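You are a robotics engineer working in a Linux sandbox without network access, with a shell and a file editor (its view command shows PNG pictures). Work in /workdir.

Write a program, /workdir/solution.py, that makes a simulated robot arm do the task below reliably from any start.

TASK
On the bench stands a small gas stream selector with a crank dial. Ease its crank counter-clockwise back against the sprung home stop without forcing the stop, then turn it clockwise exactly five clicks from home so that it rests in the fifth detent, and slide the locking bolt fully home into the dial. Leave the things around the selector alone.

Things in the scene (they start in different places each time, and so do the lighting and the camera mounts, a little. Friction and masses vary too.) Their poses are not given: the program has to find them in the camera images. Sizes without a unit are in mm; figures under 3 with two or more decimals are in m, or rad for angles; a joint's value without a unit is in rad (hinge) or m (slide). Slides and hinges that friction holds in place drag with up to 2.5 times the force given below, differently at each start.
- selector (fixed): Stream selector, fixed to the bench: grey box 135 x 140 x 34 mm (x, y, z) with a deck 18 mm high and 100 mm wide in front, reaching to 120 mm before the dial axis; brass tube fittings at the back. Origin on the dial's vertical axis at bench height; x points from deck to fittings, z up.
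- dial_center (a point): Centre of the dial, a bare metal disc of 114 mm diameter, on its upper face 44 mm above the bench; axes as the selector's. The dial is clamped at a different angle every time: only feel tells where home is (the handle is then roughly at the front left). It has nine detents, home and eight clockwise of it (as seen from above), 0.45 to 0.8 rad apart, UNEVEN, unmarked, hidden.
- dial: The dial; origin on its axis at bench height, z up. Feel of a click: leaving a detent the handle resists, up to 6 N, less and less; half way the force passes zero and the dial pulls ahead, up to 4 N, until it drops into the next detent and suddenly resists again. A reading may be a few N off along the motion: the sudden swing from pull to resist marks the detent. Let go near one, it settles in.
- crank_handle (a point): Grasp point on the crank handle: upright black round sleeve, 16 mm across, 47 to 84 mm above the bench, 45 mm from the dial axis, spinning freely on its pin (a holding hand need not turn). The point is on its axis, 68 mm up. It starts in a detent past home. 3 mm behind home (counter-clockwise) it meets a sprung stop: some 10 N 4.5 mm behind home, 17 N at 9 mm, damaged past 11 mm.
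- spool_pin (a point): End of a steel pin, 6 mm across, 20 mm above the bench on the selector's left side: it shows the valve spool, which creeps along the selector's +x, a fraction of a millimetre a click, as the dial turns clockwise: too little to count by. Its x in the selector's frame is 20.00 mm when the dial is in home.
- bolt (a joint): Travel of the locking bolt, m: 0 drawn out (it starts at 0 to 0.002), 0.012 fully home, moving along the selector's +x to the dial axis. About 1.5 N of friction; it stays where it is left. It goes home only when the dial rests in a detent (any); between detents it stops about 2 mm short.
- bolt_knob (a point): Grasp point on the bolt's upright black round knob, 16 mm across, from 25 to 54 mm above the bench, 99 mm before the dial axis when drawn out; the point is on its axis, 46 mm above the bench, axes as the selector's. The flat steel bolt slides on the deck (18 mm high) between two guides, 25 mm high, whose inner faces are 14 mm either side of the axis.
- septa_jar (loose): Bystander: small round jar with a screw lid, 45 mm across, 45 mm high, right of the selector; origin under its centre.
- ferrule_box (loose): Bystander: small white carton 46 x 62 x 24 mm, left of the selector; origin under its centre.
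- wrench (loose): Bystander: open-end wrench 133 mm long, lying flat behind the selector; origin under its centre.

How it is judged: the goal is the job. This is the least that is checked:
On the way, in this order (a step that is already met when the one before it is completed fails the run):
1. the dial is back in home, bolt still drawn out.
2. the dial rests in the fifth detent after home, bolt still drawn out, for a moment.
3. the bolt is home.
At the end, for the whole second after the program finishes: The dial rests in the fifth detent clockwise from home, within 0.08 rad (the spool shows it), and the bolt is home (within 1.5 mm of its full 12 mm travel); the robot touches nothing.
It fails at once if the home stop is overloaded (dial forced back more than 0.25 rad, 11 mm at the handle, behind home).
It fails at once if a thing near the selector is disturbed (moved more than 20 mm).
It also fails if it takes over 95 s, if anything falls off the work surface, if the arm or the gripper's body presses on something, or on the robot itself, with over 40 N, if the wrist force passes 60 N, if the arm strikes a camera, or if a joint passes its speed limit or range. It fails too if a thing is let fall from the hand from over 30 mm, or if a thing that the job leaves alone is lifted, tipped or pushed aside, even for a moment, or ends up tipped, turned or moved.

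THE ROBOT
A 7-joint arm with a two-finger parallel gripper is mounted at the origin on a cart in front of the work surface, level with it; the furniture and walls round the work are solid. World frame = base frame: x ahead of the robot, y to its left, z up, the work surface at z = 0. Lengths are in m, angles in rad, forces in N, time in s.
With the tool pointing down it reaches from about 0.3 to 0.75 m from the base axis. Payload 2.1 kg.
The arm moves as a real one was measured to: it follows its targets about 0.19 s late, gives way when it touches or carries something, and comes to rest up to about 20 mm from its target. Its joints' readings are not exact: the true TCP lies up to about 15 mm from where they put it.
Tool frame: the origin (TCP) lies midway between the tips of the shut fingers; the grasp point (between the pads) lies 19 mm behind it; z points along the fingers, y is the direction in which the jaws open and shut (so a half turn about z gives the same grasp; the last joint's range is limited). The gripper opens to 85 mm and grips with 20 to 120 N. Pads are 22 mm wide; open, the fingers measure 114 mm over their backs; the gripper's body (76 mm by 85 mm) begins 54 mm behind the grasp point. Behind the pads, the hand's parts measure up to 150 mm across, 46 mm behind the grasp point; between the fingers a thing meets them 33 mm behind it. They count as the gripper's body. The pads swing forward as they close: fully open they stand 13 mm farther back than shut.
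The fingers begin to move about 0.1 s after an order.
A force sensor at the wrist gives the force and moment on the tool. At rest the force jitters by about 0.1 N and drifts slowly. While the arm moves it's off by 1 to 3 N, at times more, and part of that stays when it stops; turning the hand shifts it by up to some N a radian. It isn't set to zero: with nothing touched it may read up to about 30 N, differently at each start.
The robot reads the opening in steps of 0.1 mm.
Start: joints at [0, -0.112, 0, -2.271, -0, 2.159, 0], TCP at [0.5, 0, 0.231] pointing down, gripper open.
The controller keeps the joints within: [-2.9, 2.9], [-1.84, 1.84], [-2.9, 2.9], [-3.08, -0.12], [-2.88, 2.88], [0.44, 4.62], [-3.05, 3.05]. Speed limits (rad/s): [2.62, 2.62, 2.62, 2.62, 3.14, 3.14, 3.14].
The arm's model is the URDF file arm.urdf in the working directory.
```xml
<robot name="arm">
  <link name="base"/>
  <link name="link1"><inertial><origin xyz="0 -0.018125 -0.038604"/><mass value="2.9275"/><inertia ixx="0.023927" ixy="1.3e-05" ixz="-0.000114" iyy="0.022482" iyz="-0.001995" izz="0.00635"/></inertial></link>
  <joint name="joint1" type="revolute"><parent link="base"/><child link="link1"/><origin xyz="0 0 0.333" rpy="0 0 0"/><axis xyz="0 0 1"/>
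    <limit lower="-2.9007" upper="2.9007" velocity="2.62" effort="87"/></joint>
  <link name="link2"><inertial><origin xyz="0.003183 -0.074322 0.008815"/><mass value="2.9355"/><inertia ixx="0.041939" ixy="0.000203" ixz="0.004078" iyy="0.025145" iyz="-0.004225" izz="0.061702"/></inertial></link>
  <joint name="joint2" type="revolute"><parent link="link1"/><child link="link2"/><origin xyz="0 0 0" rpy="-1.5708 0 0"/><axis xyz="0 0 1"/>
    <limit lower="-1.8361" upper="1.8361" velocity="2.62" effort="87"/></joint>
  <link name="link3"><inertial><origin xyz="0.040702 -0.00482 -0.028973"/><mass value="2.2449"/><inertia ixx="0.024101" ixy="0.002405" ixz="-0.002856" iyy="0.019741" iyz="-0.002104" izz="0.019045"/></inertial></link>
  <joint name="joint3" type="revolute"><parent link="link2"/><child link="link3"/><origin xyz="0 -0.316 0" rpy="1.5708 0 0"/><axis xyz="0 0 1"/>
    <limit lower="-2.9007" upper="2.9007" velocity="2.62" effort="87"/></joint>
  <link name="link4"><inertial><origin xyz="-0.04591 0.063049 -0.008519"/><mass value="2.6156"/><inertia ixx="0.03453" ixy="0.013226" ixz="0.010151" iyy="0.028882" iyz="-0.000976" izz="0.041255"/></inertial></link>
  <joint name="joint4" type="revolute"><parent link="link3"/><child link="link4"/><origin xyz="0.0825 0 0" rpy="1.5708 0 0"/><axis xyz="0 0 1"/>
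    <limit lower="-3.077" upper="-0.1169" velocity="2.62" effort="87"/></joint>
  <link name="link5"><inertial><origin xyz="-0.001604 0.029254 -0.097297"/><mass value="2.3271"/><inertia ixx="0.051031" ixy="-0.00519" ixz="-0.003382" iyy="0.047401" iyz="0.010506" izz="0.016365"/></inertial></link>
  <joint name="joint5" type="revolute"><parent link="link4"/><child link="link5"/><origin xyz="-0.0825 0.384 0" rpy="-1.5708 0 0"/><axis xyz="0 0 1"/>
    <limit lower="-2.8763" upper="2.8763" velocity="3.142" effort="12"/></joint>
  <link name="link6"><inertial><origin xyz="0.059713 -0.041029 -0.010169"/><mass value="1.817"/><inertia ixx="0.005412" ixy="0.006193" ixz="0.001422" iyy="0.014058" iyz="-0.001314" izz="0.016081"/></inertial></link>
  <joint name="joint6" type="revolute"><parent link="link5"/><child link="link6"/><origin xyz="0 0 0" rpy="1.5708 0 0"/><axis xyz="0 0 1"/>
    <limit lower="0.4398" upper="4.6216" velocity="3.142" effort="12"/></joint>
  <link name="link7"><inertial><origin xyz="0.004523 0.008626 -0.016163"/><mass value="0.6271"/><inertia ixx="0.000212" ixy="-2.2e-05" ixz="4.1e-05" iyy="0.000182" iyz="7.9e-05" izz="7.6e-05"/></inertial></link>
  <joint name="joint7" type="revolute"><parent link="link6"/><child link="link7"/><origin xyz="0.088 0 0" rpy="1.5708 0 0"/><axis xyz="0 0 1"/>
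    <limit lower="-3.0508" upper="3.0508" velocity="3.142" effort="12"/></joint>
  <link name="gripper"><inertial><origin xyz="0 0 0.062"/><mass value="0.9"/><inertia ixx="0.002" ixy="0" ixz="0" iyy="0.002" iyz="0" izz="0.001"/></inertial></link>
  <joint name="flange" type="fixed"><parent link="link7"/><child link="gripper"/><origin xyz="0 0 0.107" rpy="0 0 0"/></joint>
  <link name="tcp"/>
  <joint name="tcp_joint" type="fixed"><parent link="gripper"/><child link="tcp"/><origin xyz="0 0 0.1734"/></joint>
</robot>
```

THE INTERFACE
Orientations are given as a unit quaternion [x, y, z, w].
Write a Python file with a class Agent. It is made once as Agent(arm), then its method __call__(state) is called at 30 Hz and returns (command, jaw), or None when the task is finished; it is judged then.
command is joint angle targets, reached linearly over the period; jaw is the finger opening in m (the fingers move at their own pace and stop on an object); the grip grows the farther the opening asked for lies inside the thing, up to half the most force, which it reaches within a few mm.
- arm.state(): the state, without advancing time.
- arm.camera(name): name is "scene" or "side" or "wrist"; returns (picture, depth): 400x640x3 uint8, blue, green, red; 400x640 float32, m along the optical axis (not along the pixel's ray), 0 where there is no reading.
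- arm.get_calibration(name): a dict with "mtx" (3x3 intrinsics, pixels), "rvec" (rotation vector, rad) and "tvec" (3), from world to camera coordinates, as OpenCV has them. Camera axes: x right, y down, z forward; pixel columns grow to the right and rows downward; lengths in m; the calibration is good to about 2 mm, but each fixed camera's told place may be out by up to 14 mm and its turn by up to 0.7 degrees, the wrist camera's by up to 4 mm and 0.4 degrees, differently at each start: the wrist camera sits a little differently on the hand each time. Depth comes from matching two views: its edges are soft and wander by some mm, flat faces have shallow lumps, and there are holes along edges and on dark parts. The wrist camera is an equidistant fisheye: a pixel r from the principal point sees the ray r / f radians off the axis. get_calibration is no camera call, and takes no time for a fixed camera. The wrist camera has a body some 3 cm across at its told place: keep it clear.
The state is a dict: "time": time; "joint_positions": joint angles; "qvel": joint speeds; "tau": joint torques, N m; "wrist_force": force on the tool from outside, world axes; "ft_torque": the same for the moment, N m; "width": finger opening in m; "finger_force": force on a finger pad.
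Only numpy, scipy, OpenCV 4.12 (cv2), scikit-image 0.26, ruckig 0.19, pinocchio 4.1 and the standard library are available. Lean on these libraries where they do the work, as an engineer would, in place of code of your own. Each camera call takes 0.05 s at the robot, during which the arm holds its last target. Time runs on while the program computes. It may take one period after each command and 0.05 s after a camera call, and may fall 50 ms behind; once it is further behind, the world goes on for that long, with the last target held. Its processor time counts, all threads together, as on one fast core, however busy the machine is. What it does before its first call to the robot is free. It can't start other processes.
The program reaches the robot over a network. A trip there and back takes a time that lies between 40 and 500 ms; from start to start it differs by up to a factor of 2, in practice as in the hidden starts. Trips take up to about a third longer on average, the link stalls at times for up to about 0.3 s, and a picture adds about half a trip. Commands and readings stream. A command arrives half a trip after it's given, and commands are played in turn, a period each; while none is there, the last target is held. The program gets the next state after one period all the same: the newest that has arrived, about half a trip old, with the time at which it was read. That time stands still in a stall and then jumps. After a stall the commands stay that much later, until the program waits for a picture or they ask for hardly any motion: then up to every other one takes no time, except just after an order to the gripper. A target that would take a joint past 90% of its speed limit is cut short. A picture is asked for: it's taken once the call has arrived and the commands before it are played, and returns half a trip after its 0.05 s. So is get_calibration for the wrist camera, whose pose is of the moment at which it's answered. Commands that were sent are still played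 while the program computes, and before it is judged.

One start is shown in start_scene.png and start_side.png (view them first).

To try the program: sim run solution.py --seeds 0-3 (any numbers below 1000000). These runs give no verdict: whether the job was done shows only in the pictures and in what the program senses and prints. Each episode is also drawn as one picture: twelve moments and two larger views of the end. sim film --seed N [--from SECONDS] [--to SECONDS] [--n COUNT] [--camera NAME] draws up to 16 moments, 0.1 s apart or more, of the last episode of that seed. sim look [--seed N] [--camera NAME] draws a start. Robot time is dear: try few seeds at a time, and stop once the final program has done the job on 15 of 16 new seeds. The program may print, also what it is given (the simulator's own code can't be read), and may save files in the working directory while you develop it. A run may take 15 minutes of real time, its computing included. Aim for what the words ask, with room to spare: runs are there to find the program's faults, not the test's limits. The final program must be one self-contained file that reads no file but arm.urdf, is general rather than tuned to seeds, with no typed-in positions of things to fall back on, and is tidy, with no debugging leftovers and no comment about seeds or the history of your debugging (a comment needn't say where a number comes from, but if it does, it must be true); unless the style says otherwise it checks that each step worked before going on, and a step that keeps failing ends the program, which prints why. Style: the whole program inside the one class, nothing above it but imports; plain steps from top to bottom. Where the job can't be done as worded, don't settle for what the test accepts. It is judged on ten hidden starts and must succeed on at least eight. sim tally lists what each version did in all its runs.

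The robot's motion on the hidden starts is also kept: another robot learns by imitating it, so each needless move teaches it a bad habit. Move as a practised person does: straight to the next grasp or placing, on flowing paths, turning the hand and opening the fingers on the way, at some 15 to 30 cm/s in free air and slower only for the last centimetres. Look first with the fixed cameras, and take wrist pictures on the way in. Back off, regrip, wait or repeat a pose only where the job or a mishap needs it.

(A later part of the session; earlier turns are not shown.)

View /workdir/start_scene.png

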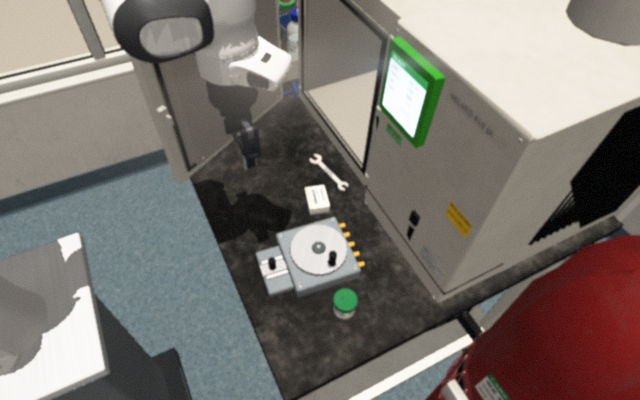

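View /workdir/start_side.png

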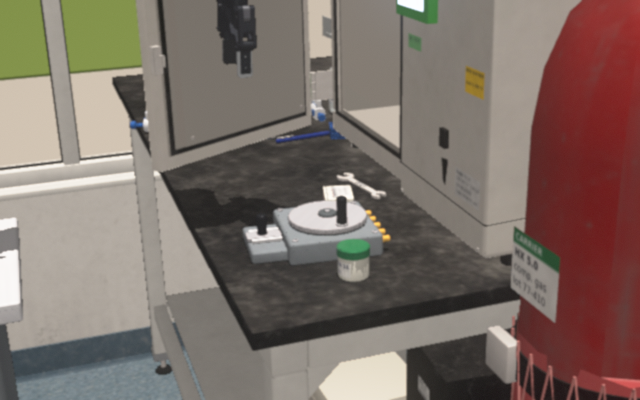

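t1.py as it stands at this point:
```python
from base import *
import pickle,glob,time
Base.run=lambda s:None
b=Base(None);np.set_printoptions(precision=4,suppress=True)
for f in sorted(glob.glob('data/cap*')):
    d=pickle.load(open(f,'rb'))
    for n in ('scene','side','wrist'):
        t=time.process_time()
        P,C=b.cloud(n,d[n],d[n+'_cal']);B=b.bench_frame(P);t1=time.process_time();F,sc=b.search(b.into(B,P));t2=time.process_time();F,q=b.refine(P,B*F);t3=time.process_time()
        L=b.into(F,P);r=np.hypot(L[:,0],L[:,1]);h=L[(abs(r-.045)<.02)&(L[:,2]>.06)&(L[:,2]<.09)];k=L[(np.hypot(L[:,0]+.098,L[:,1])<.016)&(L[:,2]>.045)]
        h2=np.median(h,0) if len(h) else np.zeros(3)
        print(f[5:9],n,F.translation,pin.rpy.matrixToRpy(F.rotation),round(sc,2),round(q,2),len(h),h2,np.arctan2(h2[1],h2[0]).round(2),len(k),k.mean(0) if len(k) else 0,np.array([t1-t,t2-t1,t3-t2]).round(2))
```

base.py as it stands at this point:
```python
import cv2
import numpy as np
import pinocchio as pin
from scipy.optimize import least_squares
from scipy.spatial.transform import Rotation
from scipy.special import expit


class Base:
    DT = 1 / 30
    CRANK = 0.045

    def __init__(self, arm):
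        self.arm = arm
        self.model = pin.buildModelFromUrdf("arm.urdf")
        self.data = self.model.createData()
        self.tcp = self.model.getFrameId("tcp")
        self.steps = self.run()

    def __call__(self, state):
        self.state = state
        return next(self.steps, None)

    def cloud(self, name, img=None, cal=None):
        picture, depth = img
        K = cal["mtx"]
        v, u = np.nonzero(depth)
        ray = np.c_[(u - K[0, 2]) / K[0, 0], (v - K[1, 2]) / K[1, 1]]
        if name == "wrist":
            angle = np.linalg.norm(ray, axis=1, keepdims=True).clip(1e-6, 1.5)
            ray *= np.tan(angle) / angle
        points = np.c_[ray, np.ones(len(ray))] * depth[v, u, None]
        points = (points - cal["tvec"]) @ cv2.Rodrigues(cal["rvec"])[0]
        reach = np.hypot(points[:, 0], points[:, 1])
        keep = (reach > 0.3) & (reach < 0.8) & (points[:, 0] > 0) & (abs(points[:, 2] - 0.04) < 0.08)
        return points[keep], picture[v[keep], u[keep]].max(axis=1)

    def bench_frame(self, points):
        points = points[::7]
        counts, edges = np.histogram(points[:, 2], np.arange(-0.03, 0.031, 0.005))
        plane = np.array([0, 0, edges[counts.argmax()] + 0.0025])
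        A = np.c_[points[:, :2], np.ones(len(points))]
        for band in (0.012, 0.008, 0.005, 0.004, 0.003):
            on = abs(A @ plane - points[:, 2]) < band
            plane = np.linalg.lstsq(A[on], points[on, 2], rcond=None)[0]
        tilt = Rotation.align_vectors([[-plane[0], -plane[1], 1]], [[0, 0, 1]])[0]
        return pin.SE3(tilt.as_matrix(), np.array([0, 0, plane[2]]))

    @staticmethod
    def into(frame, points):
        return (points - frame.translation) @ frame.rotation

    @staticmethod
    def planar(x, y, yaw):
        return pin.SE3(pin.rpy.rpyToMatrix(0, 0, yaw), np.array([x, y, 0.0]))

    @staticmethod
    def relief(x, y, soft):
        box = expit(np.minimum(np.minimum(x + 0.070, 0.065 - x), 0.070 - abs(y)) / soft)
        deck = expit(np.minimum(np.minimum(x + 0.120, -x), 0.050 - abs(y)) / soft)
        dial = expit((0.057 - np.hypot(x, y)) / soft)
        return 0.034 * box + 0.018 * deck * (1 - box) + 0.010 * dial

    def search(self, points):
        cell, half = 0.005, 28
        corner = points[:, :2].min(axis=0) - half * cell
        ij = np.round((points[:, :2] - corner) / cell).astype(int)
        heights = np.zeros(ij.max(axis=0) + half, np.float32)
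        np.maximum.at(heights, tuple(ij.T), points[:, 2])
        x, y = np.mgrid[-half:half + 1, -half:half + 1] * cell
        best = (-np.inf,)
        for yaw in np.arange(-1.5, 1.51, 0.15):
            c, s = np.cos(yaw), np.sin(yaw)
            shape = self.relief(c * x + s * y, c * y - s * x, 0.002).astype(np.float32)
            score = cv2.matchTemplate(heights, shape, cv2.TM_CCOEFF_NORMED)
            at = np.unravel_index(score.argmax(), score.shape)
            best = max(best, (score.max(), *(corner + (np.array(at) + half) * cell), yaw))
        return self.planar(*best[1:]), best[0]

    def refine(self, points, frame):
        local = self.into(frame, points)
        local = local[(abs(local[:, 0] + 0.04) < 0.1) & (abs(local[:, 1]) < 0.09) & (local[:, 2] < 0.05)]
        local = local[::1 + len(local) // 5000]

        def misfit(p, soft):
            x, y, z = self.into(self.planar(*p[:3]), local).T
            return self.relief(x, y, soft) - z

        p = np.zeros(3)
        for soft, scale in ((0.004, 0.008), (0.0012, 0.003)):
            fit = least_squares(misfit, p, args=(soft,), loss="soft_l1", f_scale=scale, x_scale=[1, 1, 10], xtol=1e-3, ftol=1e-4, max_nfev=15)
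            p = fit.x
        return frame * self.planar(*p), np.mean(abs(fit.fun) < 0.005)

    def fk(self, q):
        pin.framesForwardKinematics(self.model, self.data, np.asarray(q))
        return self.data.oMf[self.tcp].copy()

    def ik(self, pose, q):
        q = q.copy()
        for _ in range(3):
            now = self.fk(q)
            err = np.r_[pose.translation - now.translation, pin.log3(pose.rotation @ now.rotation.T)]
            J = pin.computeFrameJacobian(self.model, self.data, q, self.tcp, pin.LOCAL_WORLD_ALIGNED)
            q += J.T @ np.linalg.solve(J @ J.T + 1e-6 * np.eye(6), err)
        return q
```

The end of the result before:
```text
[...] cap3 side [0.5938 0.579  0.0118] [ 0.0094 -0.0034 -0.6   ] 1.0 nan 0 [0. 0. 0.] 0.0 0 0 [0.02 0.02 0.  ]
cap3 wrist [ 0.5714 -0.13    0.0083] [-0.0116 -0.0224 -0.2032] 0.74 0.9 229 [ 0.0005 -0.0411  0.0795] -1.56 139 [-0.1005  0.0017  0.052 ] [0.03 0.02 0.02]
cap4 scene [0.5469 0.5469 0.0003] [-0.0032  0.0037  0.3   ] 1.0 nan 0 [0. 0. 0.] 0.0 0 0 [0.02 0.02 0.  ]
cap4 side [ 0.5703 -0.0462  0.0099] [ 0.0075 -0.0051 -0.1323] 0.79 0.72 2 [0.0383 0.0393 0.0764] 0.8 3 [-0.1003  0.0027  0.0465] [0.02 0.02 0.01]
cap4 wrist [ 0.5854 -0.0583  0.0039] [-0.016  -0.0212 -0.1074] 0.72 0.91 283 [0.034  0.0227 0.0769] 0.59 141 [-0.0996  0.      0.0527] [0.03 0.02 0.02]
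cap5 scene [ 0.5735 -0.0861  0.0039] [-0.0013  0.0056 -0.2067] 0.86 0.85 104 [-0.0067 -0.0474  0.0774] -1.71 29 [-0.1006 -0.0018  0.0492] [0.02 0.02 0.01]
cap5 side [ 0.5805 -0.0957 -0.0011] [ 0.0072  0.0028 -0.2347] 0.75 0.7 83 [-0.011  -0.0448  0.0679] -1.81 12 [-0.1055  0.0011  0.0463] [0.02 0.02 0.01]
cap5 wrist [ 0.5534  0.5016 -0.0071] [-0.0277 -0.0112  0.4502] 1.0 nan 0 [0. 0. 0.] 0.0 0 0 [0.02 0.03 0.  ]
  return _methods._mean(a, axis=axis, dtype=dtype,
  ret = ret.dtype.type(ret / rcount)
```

```bash
cd /workdir; sed -i 's/score = cv2.matchTemplate(heights, shape, cv2.TM_CCOEFF_NORMED)/score = 1 - cv2.matchTemplate(heights, shape, cv2.TM_SQDIFF) \/ np.sum(shape ** 2)/' base.py; OMP_NUM_THREADS=1 python t1.py
```

```text
cap0 scene [ 0.5536 -0.1236 -0.0053] [-0.0043 -0.0039  0.035 ] 0.71 0.86 76 [0.0286 0.0319 0.0723] 0.84 33 [-0.0982 -0.0033  0.0498] [0.02 0.02 0.02]
cap0 side [ 0.5602 -0.1227 -0.0112] [-0.0112 -0.0061  0.0404] 0.58 0.7 63 [0.0317 0.0415 0.0684] 0.92 16 [-0.0933  0.0023  0.0466] [0.02 0.02 0.02]
cap0 wrist [ 0.5629 -0.1402  0.0096] [-0.0229 -0.0203  0.0444] 0.51 0.88 13 [0.0275 0.0429 0.066 ] 1.0 150 [-0.0987  0.0012  0.052 ] [0.03 0.02 0.02]
cap1 scene [ 0.5678 -0.1228  0.0097] [ 0.0086  0.007  -0.2589] 0.72 0.85 80 [ 0.0173 -0.0457  0.0733] -1.21 37 [-0.0993 -0.0045  0.0496] [0.02 0.02 0.01]
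cap1 side [ 0.57   -0.1186 -0.006 ] [ 0.0039  0.0124 -0.2591] 0.59 0.66 99 [ 0.0146 -0.0423  0.0676] -1.24 13 [-0.0971 -0.001   0.0464] [0.02 0.02 0.01]
cap1 wrist [ 0.5843 -0.1349  0.0107] [-0.0186 -0.0265 -0.239 ] 0.42 0.91 244 [ 0.0119 -0.0393  0.0767] -1.28 139 [-0.0991  0.0019  0.0518] [0.03 0.02 0.02]
cap2 scene [ 0.5741 -0.024  -0.0048] [ 0.0059 -0.0049  0.2379] 0.67 0.84 29 [0.0003 0.0403 0.0663] 1.56 37 [-0.0977  0.0006  0.0507] [0.02 0.02 0.01]
cap2 side [ 0.5725 -0.032  -0.0094] [0.0021 0.0083 0.254 ] 0.58 0.72 15 [0.0094 0.052  0.0632] 1.39 18 [-0.0941  0.0058  0.0467] [0.02 0.02 0.02]
cap2 wrist [ 0.5796 -0.0428  0.0095] [-0.0244 -0.0164  0.2245] 0.67 0.92 261 [-0.0028  0.0456  0.0811] 1.63 138 [-0.0989  0.0012  0.0517] [0.03 0.02 0.03]
cap3 scene [ 0.5541 -0.1042 -0.0044] [ 0.0115  0.0011 -0.1904] 0.73 0.85 89 [ 0.0032 -0.0474  0.0728] -1.5 31 [-0.0959 -0.0011  0.0495] [0.02 0.02 0.01]
cap3 side [ 0.5654 -0.1113  0.0076] [ 0.0075 -0.0067 -0.2184] 0.58 0.65 107 [ 0.0004 -0.0434  0.0693] -1.56 19 [-0.0994  0.003   0.0468] [0.02 0.03 0.02]
cap3 wrist [ 0.5714 -0.13    0.0083] [-0.0116 -0.0224 -0.2032] 0.52 0.9 229 [ 0.0005 -0.0411  0.0795] -1.56 139 [-0.1005  0.0017  0.052 ] [0.03 0.02 0.02]
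cap4 scene [ 0.5784 -0.0483  0.0026] [-0.0044  0.0022 -0.0929] 0.72 0.83 77 [0.0356 0.0204 0.0737] 0.52 37 [-0.0997 -0.0029  0.0505] [0.02 0.02 0.01]
cap4 side [ 0.5697 -0.0477  0.0099] [ 0.0086 -0.0028 -0.4159] 0.63 0.57 2 [0.0257 0.0501 0.0764] 1.1 0 0 [0.02 0.02 0.03]
cap4 wrist [ 0.5854 -0.0583  0.0039] [-0.016  -0.0212 -0.1074] 0.38 0.91 283 [0.034  0.0227 0.0769] 0.59 141 [-0.0996  0.      0.0527] [0.03 0.02 0.02]
cap5 scene [ 0.5735 -0.0861  0.0039] [-0.0013  0.0056 -0.2067] 0.71 0.85 104 [-0.0067 -0.0474  0.0774] -1.71 29 [-0.1006 -0.0018  0.0492] [0.02 0.02 0.01]
cap5 side [ 0.5805 -0.0957 -0.0011] [ 0.0072  0.0028 -0.2347] 0.57 0.7 83 [-0.011  -0.0448  0.0679] -1.81 12 [-0.1055  0.0011  0.0463] [0.02 0.02 0.01]
cap5 wrist [ 0.5924 -0.1014  0.0059] [-0.0152 -0.0257 -0.2052] 0.39 0.9 243 [-0.0091 -0.041   0.0798] -1.79 163 [-0.0988  0.0013  0.0521] [0.03 0.03 0.04]
```

```bash
cd /workdir; cat > e1_tail.py <<'E'

    def send(self,pose,jaw):
        self.q=self.ik(pose,self.q);s=self.state
        self.log.append(np.r_[s['time'],pose.translation,self.fk(s['joint_positions']).translation,s['wrist_force'],s['ft_torque'],s['width'],self.q,s['joint_positions'],s['tau'],s['qvel']])
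        return self.q,jaw
    def run(self):
        import pickle,os
        self.log=[];self.q=np.array([0, -0.112, 0, -2.271, -0, 2.159, 0]);d={}
        d['scene']=self.arm.camera('scene');d['scene_cal']=self.arm.get_calibration('scene')
        d['w0']=self.arm.camera('wrist');d['w0_cal']=self.arm.get_calibration('wrist');d['w0_st']=self.arm.state()
        P,C=self.cloud('scene',d['scene'],d['scene_cal']);B=self.bench_frame(P);F,sc=self.search(self.into(B,P));F,q=self.refine(P,B*F)
        L=self.into(F,P);r=np.hypot(L[:,0],L[:,1]);h=np.median(L[(abs(r-.045)<.02)&(L[:,2]>.06)&(L[:,2]<.09)],0)
        P,C=self.cloud('wrist',d['w0'],d['w0_cal']);B=self.bench_frame(P);F,sc=self.search(self.into(B,P));F,q=self.refine(P,B*F)
        a=self.fk(self.q);b=F*pin.SE3(np.diag([1.,-1,-1]),np.array([h[0],h[1],.125]))
        print(a,b)
        for i in range(1,31):
            s=i/30;s=s*s*(3-2*s)
            yield self.send(pin.SE3.Interpolate(a,b,s),.045)
        for i in range(30): yield self.send(b,.045)
        d['w1']=self.arm.camera('wrist');d['w1_cal']=self.arm.get_calibration('wrist');d['w1_st']=self.arm.state()
        th=t0=np.arctan2(h[1],h[0])
        for w,T in((.6,6),(0,1),(-.6,6),(0,1),(.25,4),(0,1)):
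            for i in range(T*30):
                th+=w/30
                p=b.copy();p.translation=b.translation+F.rotation@(.045*np.array([np.cos(th)-np.cos(t0),np.sin(th)-np.sin(t0),0]))
                yield self.send(p,.045)
        d['log']=np.array(self.log);d['F']=F.homogeneous
        pickle.dump(d,open('data/e1_%d.pkl'%os.getpid(),'wb'))
Agent=Base
E
cat base.py e1_tail.py > e1.py; sim run e1.py --seeds 0; ls data pics
cat > plot.py <<'E'
import cv2,numpy as np
COL=[(0,0,220),(0,150,0),(220,0,0),(0,0,0),(200,0,200),(0,160,220),(160,160,0)]
def panel(series,title='',W=1500,H=260,vl=()):
    im=np.full((H,W,3),255,'u1')
    X=np.concatenate([s[0] for s in series]);Y=np.concatenate([s[1] for s in series])
    x0,x1,y0,y1=np.nanmin(X),np.nanmax(X)+1e-9,np.nanmin(Y),np.nanmax(Y)+1e-9
    fx=lambda x:(50+(np.asarray(x)-x0)/(x1-x0)*(W-60)).astype(int);fy=lambda y:(H-20-(np.asarray(y)-y0)/(y1-y0)*(H-40)).astype(int)
    def ticks(a,b,n):
        s=10**np.floor(np.log10((b-a)/n));s*=[k for k in(1,2,5,10) if (b-a)/(s*k)<=n][0];return np.arange(np.ceil(a/s)*s,b,s)
    for t in ticks(x0,x1,W//60): cv2.line(im,(int(fx(t)),0),(int(fx(t)),H-20),(225,)*3);cv2.putText(im,'%g'%round(t,5),(int(fx(t))-8,H-5),0,.4,(0,0,0))
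    for t in ticks(y0,y1,9): cv2.line(im,(50,int(fy(t))),(W,int(fy(t))),(225,)*3 if abs(t)>1e-9 else (150,)*3);cv2.putText(im,'%g'%round(t,5),(2,int(fy(t))+4),0,.4,(0,0,0))
    for t in vl: cv2.line(im,(int(fx(t)),0),(int(fx(t)),H-20),(0,160,255))
    for k,s in enumerate(series): cv2.polylines(im,[np.c_[fx(s[0]),fy(s[1])].astype('i4')],False,COL[k%7],1,cv2.LINE_AA)
    cv2.putText(im,title,(60,14),0,.5,(0,0,0));return im
E
cat > p1.py <<'E'
from plot import *;import pickle,glob
d=pickle.load(open(glob.glob('data/e1*')[0],'rb'));L=d['log'];t=L[:,0]
S=lambda A:[(t,a) for a in A.T]
cv2.imwrite('a.png',np.vstack([panel(S(np.c_[L[:,1:4]-L[70,1:4],L[:,4:7]-L[70,1:4]].clip(-.1,.1)*1e3),'pos'),panel(S((L[:,4:7]-L[:,1:4]).clip(-.02,.02)*1e3),'err'),panel(S(L[:,7:10]-L[0,7:10]),'F'),panel(S(L[:,10:13]-L[0,10:13]),'T'),panel(S((L[:,21:28]-L[:,14:21]).clip(-.04,.04)),'qerr'),panel([(t[1:],np.diff(t))],'dt',H=120)]))
cv2.imwrite('b.png',cv2.resize(d['w1'][0],None,fx=2,fy=2))
E
python p1.py
```

View /workdir/a.png

View /workdir/b.png

```text
seed 0: ran (23.12 s, 0.13 s of it while the program computed)
  peaks (forces smoothed over 0.04 s; joint_speed as a share of its limit): {'wrist_N': 1.48, 'joint_speed': 0.26}
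  printed:
      R =
               1  8.21079e-07 -6.01287e-12
     8.21079e-07           -1  7.30038e-06
    -1.93179e-14 -7.30038e-06           -1
      p =    0.499906 4.13039e-06    0.231407
       R =
      0.971026  -0.238033  0.0212047
     -0.237511  -0.971076 -0.0244814
     0.0264187  0.0187357  -0.999475
      p =  0.587531 -0.180211  0.136964
seed 0 drawn, picture: /workdir/pics/film_7_0.png
1 run
data:
cap0_921.pkl
cap1_916.pkl
cap2_919.pkl
cap3_917.pkl
cap4_957.pkl
cap5_954.pkl
e1_1086.pkl

pics:
film_7_0.png
```

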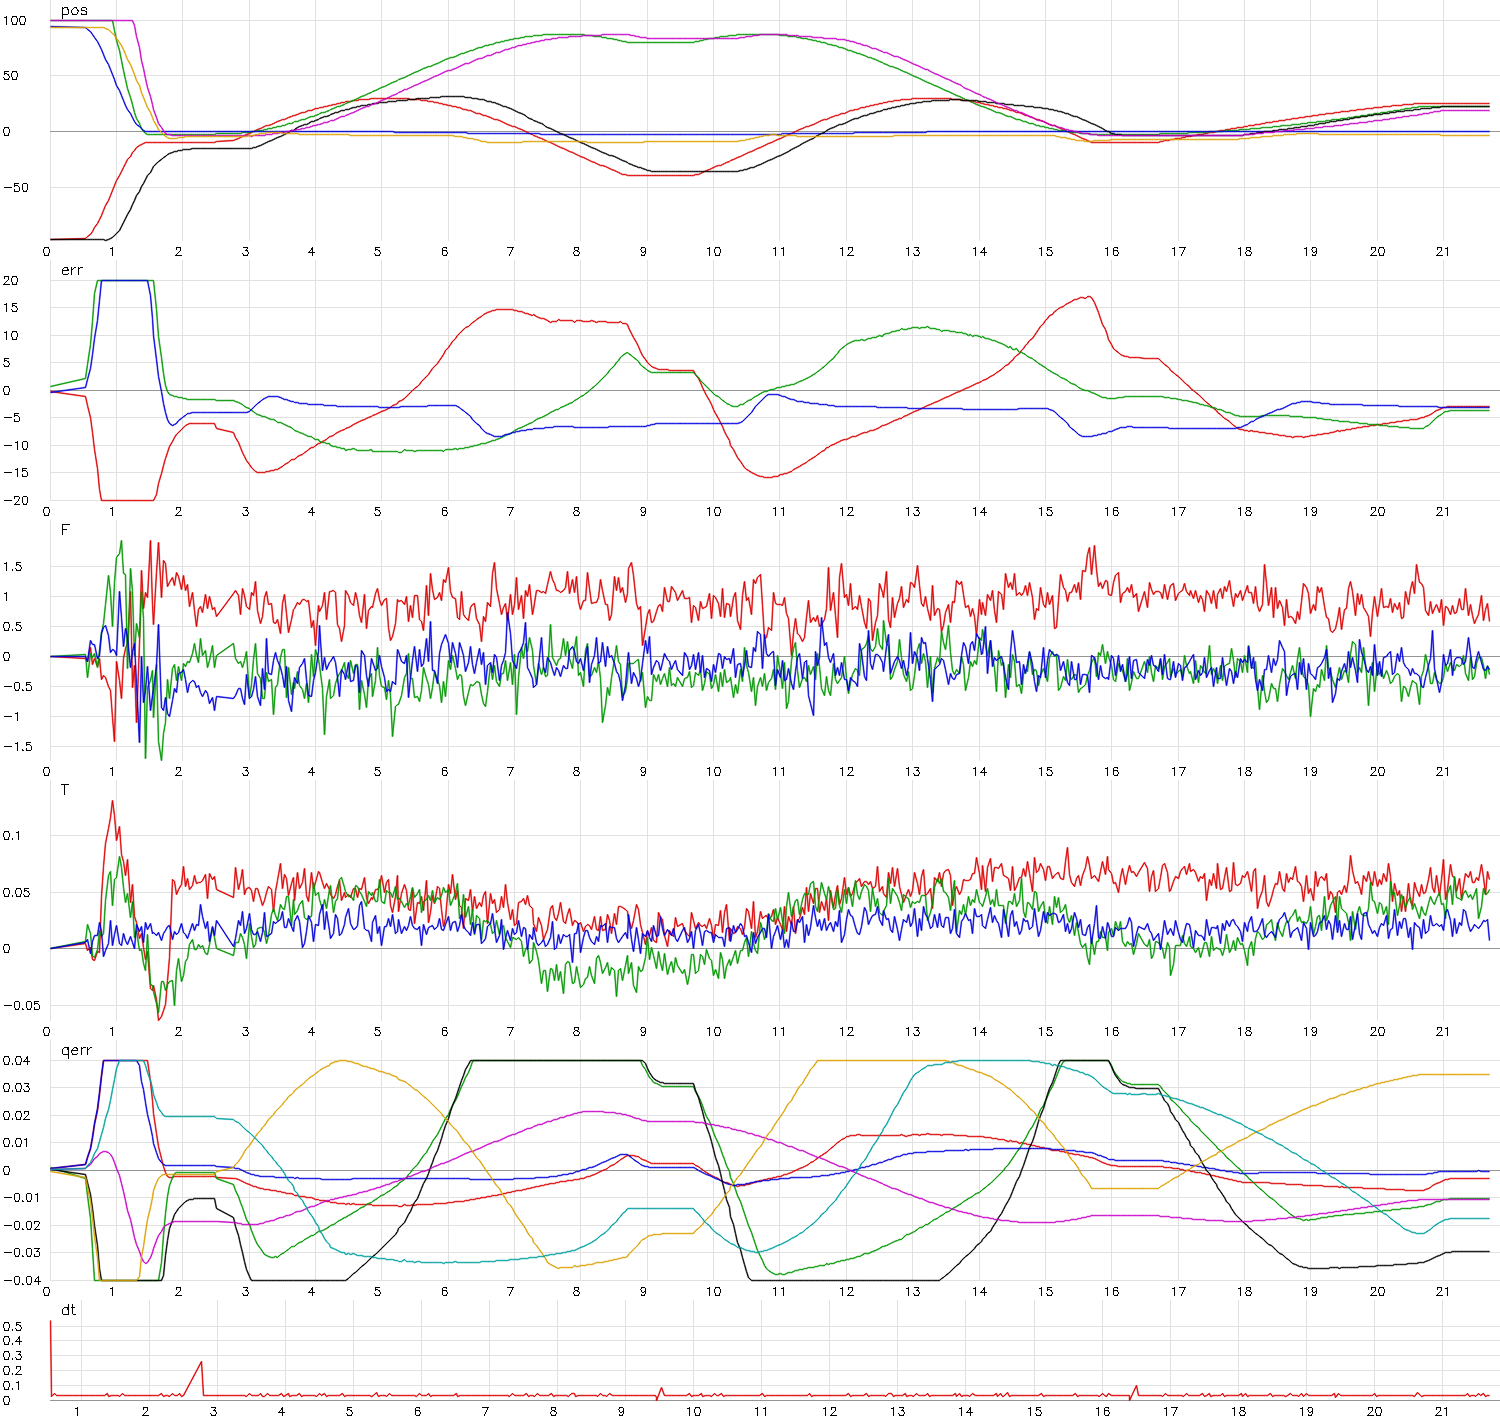

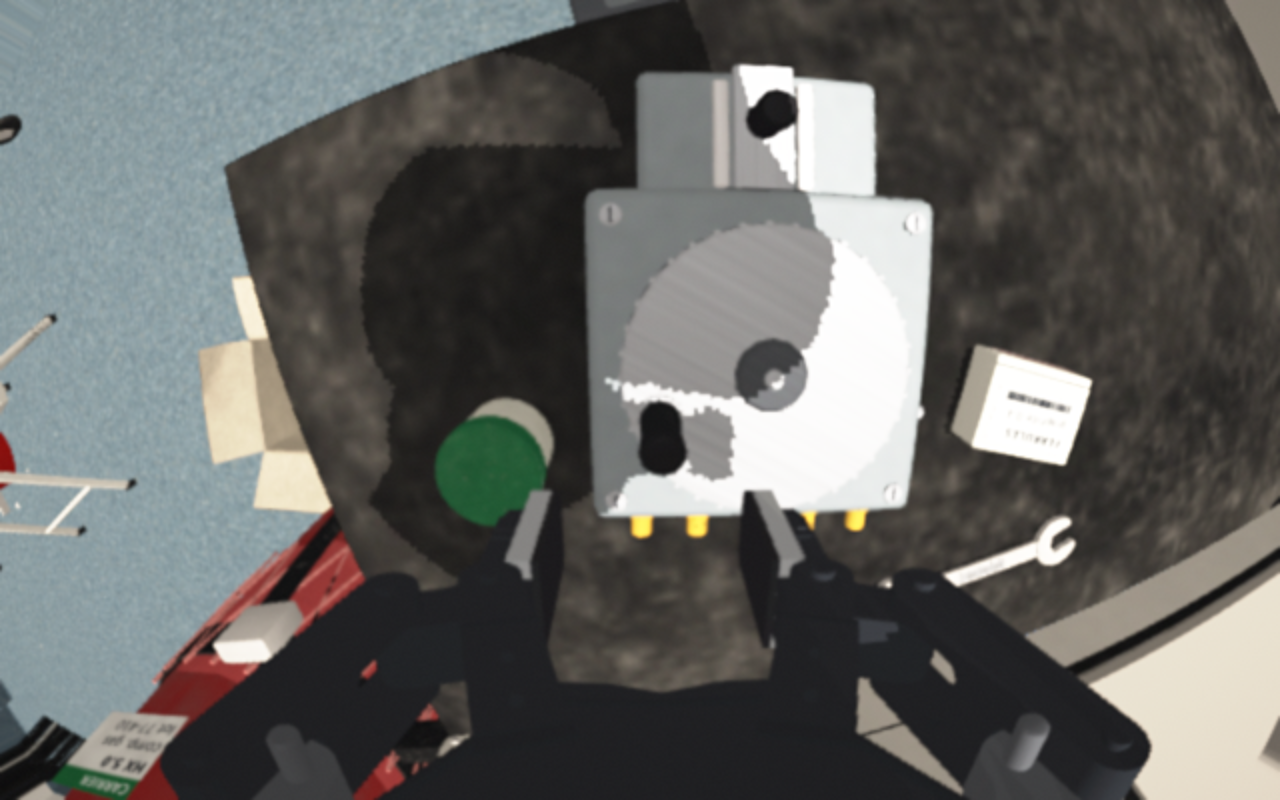

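```bash
cd /workdir; cat > p2.py <<'E'
from plot import *;import pickle,glob,pinocchio as pin
np.set_printoptions(precision=3,suppress=True,linewidth=160)
d=pickle.load(open(glob.glob('data/e1*')[0],'rb'));L=d['log'];t=L[:,0]
m=pin.buildModelFromUrdf('arm.urdf');D=m.createData();fid=m.getFrameId('tcp')
qd,q,tau,v=L[:,14:21],L[:,21:28],L[:,28:35],L[:,35:42]
g=np.array([pin.computeGeneralizedGravity(m,D,x).copy() for x in q])
r=tau-g
ims=[]
for j in range(7):
    ims.append(panel([(t[65:],r[65:,j]),(t[65:],(qd-q)[65:,j]*30),(t[65:],v[65:,j]*10)],'j%d tau-g, err*30, v*10'%(j+1),H=200))
cv2.imwrite('a.png',np.vstack(ims))
J=np.array([pin.computeFrameJacobian(m,D,x,m.getFrameId('gripper'),pin.LOCAL_WORLD_ALIGNED).copy() for x in q])
for lag in range(1,8):
    e=np.roll(qd,lag,0)-q;rows=[];y=[]
    for i in list(range(10,55))+list(range(75,len(t))):
        Jt,Jr=J[i,:3],J[i,3:]
        rows.append(np.c_[np.diag(e[i]),Jt.T@Jt@e[i],Jr.T@Jr@e[i],-np.diag(v[i]),-Jt.T@Jt@v[i],-Jr.T@Jr@v[i],np.eye(7)]);y.append(r[i])
    A=np.vstack(rows);y=np.concatenate(y);p=np.linalg.lstsq(A,y,rcond=None)[0];print(lag,np.std(A@p-y).round(3),p)
E
python p2.py
```

View /workdir/a.png

```text
1 0.253 [ -2.824  25.199   1.801  21.324  34.591  24.62   13.184 223.727   8.156   1.626   7.692   4.744   6.35    1.776   4.365   3.909  31.477   3.157   0.082
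  -0.538   0.099   0.181   0.031   0.022   0.003]
2 0.209 [  2.205  27.273   9.428  22.786  34.874  25.047  12.726 256.082   9.248   2.643   7.929   5.727   6.621   2.553   4.027   3.19   34.647   2.929   0.074
  -0.431   0.102   0.116   0.024   0.015  -0.003]
3 0.158 [  9.473  28.862  18.831  24.014  35.09   25.211  12.04  293.731  10.695   3.55    7.871   6.147   6.682   3.213   3.541   2.427  37.534   2.685   0.064
  -0.312   0.107   0.042   0.015   0.002  -0.01 ]
4 0.1 [ 18.925  29.683  28.892  24.914  35.23   25.104  11.169 334.946  12.432   4.022   7.451   5.507   6.487   3.669   2.91    1.67   39.458   2.397   0.052
  -0.189   0.113  -0.038   0.004  -0.015  -0.019]
5 0.047 [ 28.896  29.676  36.887  25.372  35.309  24.834  10.263 375.833  14.196   3.605   6.701   3.41    5.994   3.806   2.156   0.985  39.342   2.027   0.039
  -0.072   0.118  -0.116  -0.006  -0.033  -0.026]
6 0.058 [ 35.511  29.119  39.275  25.263  35.359  24.627   9.561 411.055  15.55    1.954   5.765  -0.001   5.183   3.472   1.318   0.439  35.986   1.569   0.028
   0.025   0.119  -0.182  -0.014  -0.05   -0.032]
7 0.115 [ 35.026  28.422  34.858  24.568  35.391  24.661   9.246 436.29   16.181  -0.707   4.799  -3.84    4.101   2.524   0.425   0.071  28.775   1.079   0.023
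   0.093   0.116  -0.227  -0.018  -0.06   -0.034]
```

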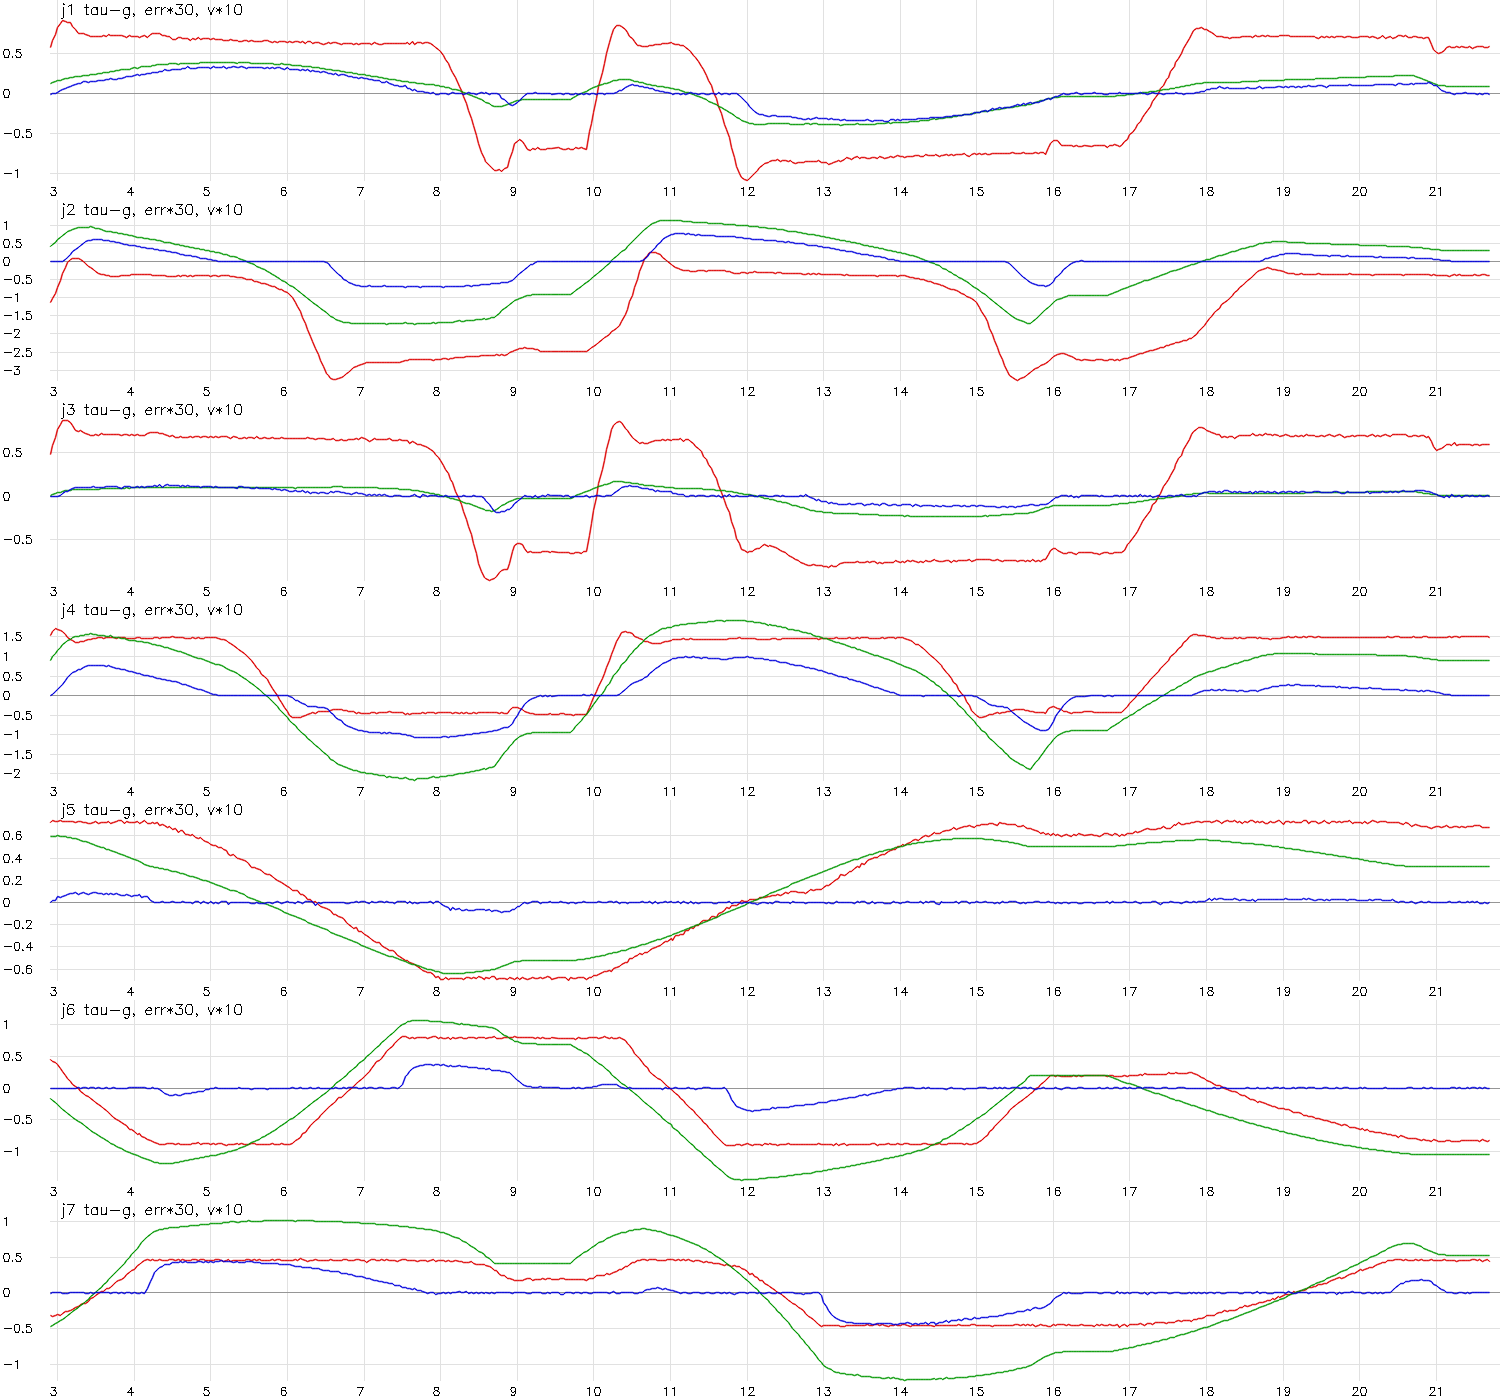

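```bash
cd /workdir; cat > t2.py <<'E'
from base import *
import pickle,glob,time
Base.run=lambda s:None
b=Base(None);np.set_printoptions(precision=4,suppress=True)
def tool(img,cal,st):
    K=cal['mtx'];z=img[1];v,u=np.nonzero(z);ray=np.c_[(u-K[0,2])/K[0,0],(v-K[1,2])/K[1,1]];a=np.linalg.norm(ray,axis=1,keepdims=True).clip(1e-6,1.5);ray*=np.tan(a)/a
    P=(np.c_[ray,np.ones(len(ray))]*z[v,u,None]-cal['tvec'])@cv2.Rodrigues(cal['rvec'])[0]
    return b.into(b.fk(st['joint_positions']),P),img[0][v,u]
items=[]
for f in sorted(glob.glob('data/cap*')):
    d=pickle.load(open(f,'rb'));items.append((d['wrist'],d['wrist_cal'],d['st']))
d=pickle.load(open(glob.glob('data/e1*')[0],'rb'));items.append((d['w1'],d['w1_cal'],d['w1_st']))
rows=[]
for it in items:
    P,C=tool(*it);w=it[2]['width']
    m=(abs(P[:,0])<.04)&(abs(P[:,1])<.07)&(P[:,2]>-.06)&(P[:,2]<.02);P=P[m];C=C[m];o=[]
    for a,c in((1,0),(1,2),(0,2)):
        im=np.full((250,500,3),(200,255,200),'u1')
        for k in (-1,1):
            im[:,int(250+k*(w/2 if a==1 else .011)*3500)]=(0,0,255)
        im[int(125+(-.011 if c==0 else .02)*2500)]=(0,0,255)
        im[(125+(P[:,c]+(.02 if c==2 else 0))*2500).astype(int).clip(0,249),(250+P[:,a]*3500).astype(int)]=C;o.append(im)
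    rows.append(np.hstack(o))
cv2.imwrite('a.png',np.vstack(rows))
for n in('w0','w1'):
    P,C=b.cloud('wrist',d[n],d[n+'_cal']);B=b.bench_frame(P);F,sc=b.search(b.into(B,P));F,q=b.refine(P,B*F)
    L=b.into(F,P);r=np.hypot(L[:,0],L[:,1]);h=L[(abs(r-.045)<.02)&(L[:,2]>.079)&(L[:,2]<.09)];k=L[(np.hypot(L[:,0]+.098,L[:,1])<.016)&(L[:,2]>.05)]
    print(F.translation,pin.rpy.matrixToRpy(F.rotation),sc,q,len(h),h.mean(0),np.linalg.norm(h.mean(0)[:2]),len(k),k.mean(0))
im=np.zeros((800,700,3),'u1');m=(abs(L[:,0]+.03)<.099)&(abs(L[:,1])<.087);L=L[m];i=np.argsort(L[:,2]);L=L[i]
for a in(0,1):
  for c in(0,1): im[(400-(L[:,0]+.03)*4000).astype(int)+a,(350-L[:,1]*4000).astype(int)+c]=cv2.applyColorMap(np.clip(L[:,2]/.09*255,0,255).astype('u1'),cv2.COLORMAP_TURBO)[:,0]
cv2.circle(im,(350,280),228,(255,255,255));cv2.rectangle(im,(70,20),(630,560),(255,255,255));cv2.rectangle(im,(150,560),(550,760),(255,255,255));cv2.circle(im,(350,280),180,(255,255,255));cv2.circle(im,(350,676),32,(255,255,255))
cv2.imwrite('b.png',im)
E
python t2.py
```

View /workdir/a.png

View /workdir/b.png

```text
[ 0.5843 -0.1348  0.0107] [-0.0187 -0.0264 -0.2399] 0.43739855 0.9036484579721831 114 [ 0.0139 -0.0381  0.0836] 0.0405830923437705 108 [-0.0983  0.0027  0.0531]
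[ 0.4357  0.3605 -0.0117] [-0.0244  0.0227  1.1618] 0.2504912 0.967910253065484 0 [nan nan nan] nan 0 [nan nan nan]
/workdir/t2.py:28: RuntimeWarning: Mean of empty slice.
  print(F.translation,pin.rpy.matrixToRpy(F.rotation),sc,q,len(h),h.mean(0),np.linalg.norm(h.mean(0)[:2]),len(k),k.mean(0))
numpy/_core/_methods.py:136: RuntimeWarning: invalid value encountered in divide
  ret = um.true_divide(
```

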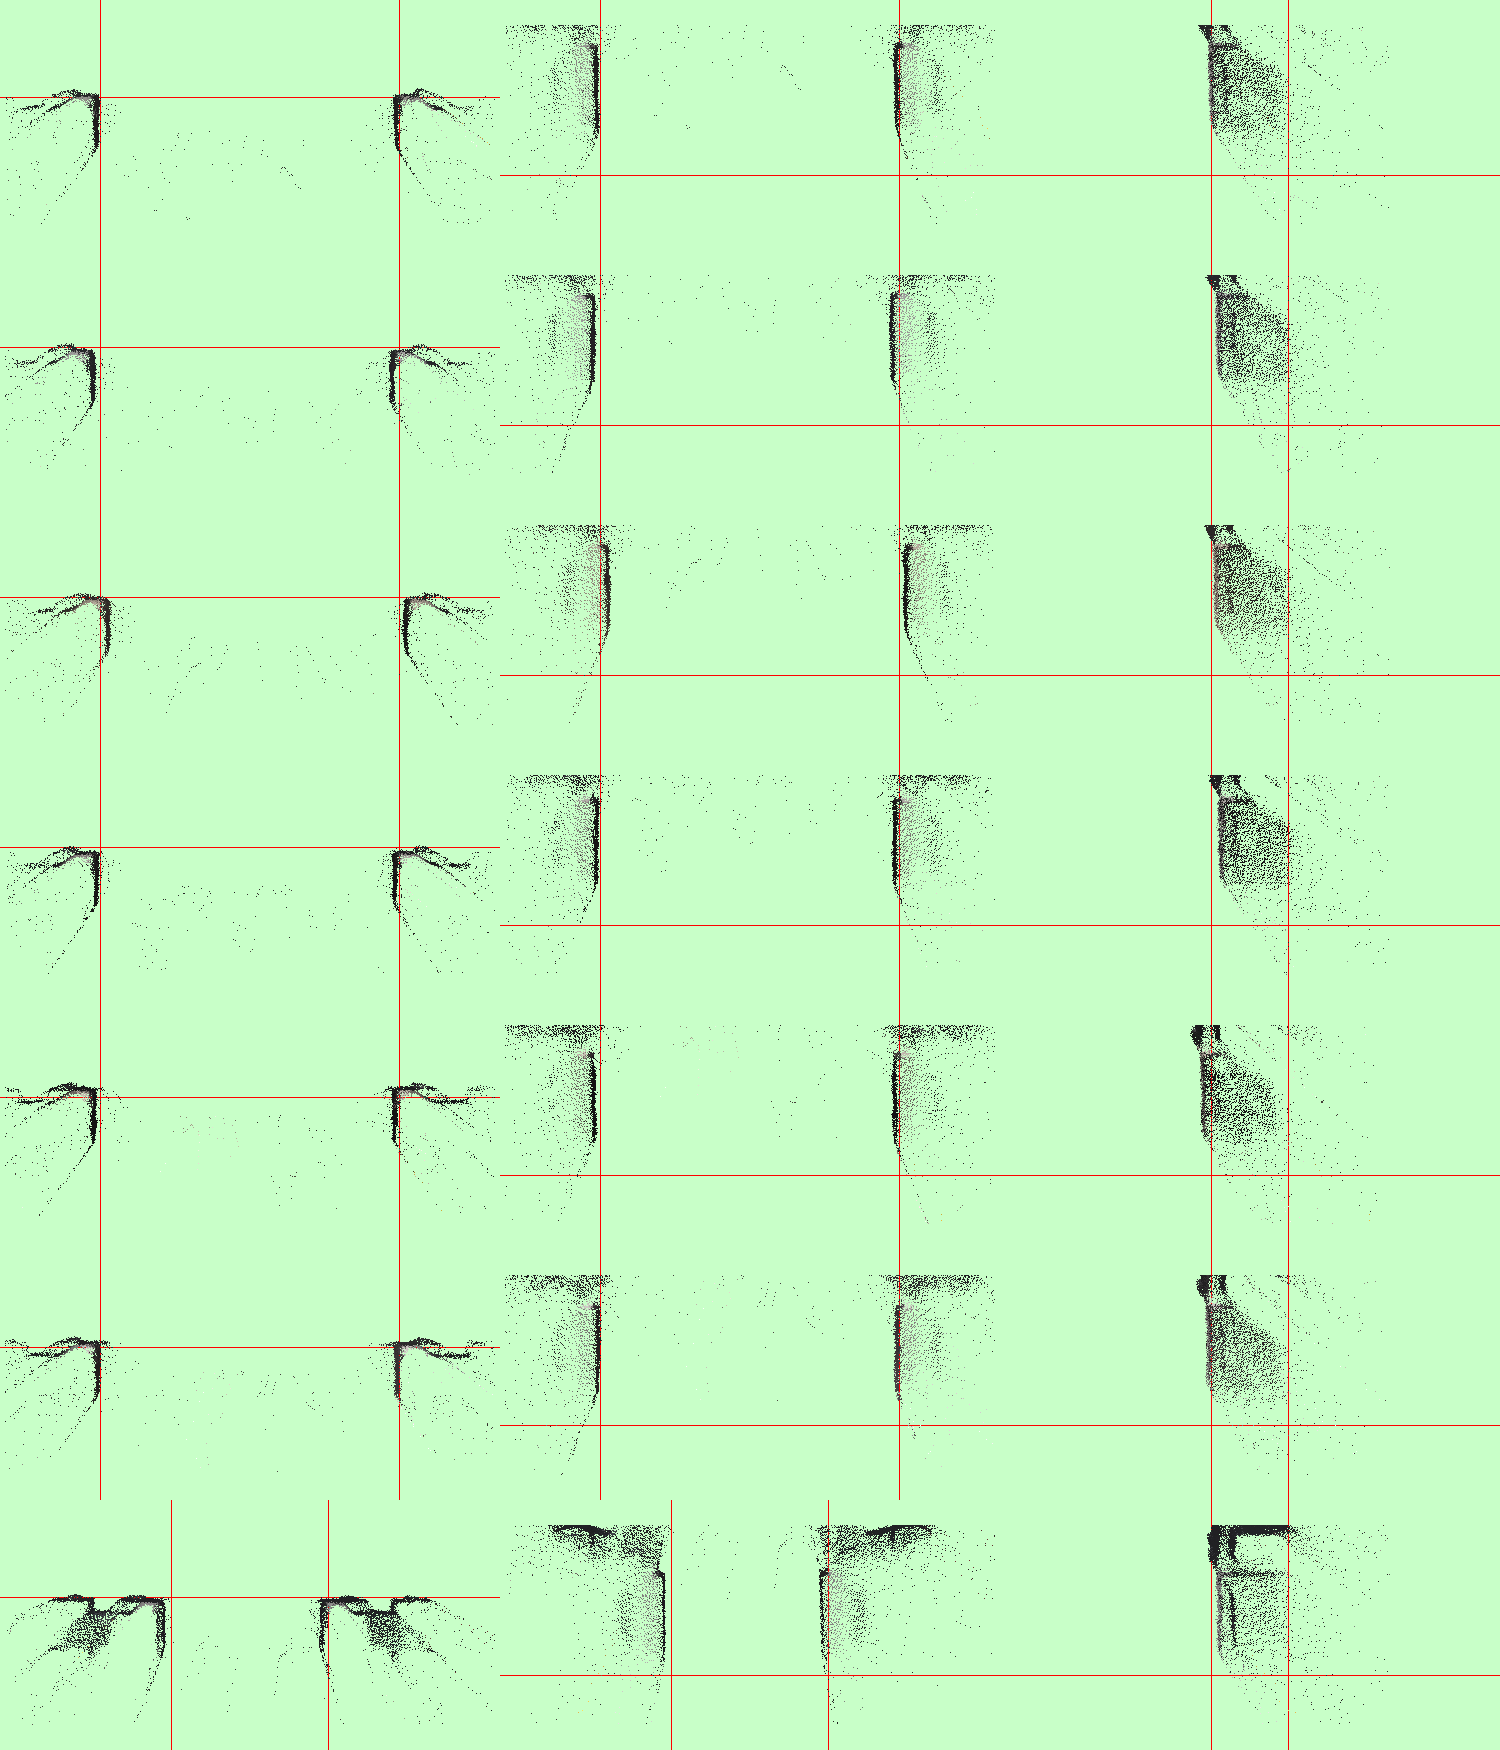

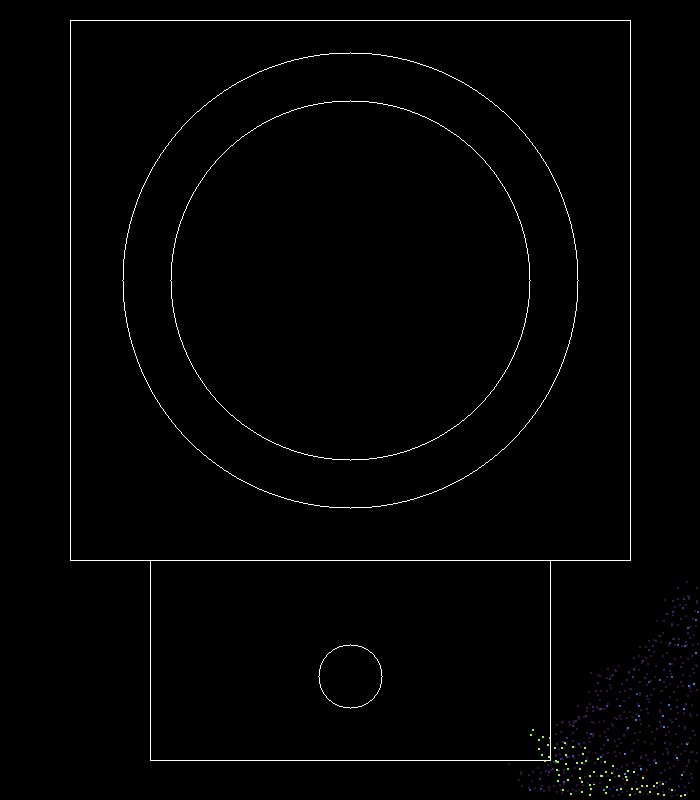

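```bash
cd /workdir; python - <<'E'
s=open('base.py').read()
s=s.replace('''        v, u = np.nonzero(depth)
''','''        solid = depth > 0
        if name == "wrist":
            filled = cv2.medianBlur(depth, 3)
            solid &= cv2.morphologyEx(filled, cv2.MORPH_GRADIENT, np.ones((3, 3))) < 0.03 * depth
        v, u = np.nonzero(solid)
''')
open('base.py','w').write(s)
E
python t2.py;  OMP_NUM_THREADS=1 python t1.py | grep wrist
```

View /workdir/b.png

```text
[ 0.5843 -0.1347  0.0107] [-0.0189 -0.0262 -0.2395] 0.5789647 0.9214316892186818 93 [ 0.0133 -0.0402  0.0839] 0.042288262716187505 98 [-0.0986  0.0029  0.0532]
[ 0.579  -0.1354  0.0054] [-0.0265 -0.0199 -0.2398] 0.7249127 0.9437718038169506 273 [ 0.0143 -0.0419  0.0855] 0.04431080754905159 253 [-0.0963 -0.0015  0.0537]
cap0 wrist [ 0.5629 -0.1401  0.0096] [-0.0228 -0.02    0.0449] 0.67 0.91 0 [0. 0. 0.] 0.0 104 [-0.099   0.0018  0.0534] [0.02 0.02 0.02]
cap1 wrist [ 0.5843 -0.1346  0.0107] [-0.0188 -0.0262 -0.2364] 0.58 0.93 152 [ 0.0105 -0.0396  0.0799] -1.31 90 [-0.1002  0.002   0.0531] [0.02 0.02 0.01]
cap2 wrist [ 0.5795 -0.0426  0.0094] [-0.0245 -0.0162  0.2248] 0.83 0.94 181 [-0.0035  0.045   0.0844] 1.65 96 [-0.0992  0.0014  0.0532] [0.02 0.02 0.02]
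cap3 wrist [ 0.5714 -0.1299  0.0083] [-0.0116 -0.0221 -0.2033] 0.63 0.93 147 [-0.0003 -0.041   0.0819] -1.58 114 [-0.1004  0.0023  0.0527] [0.02 0.02 0.02]
cap4 wrist [ 0.5852 -0.0586  0.0038] [-0.016  -0.0207 -0.1111] 0.69 0.93 173 [0.0335 0.024  0.0818] 0.62 92 [-0.0997  0.0004  0.0542] [0.02 0.02 0.02]
cap5 wrist [ 0.5925 -0.1012  0.0059] [-0.0153 -0.0254 -0.2057] 0.58 0.94 135 [-0.0108 -0.0408  0.0834] -1.83 122 [-0.0993  0.0011  0.0531] [0.02 0.02 0.02]
```

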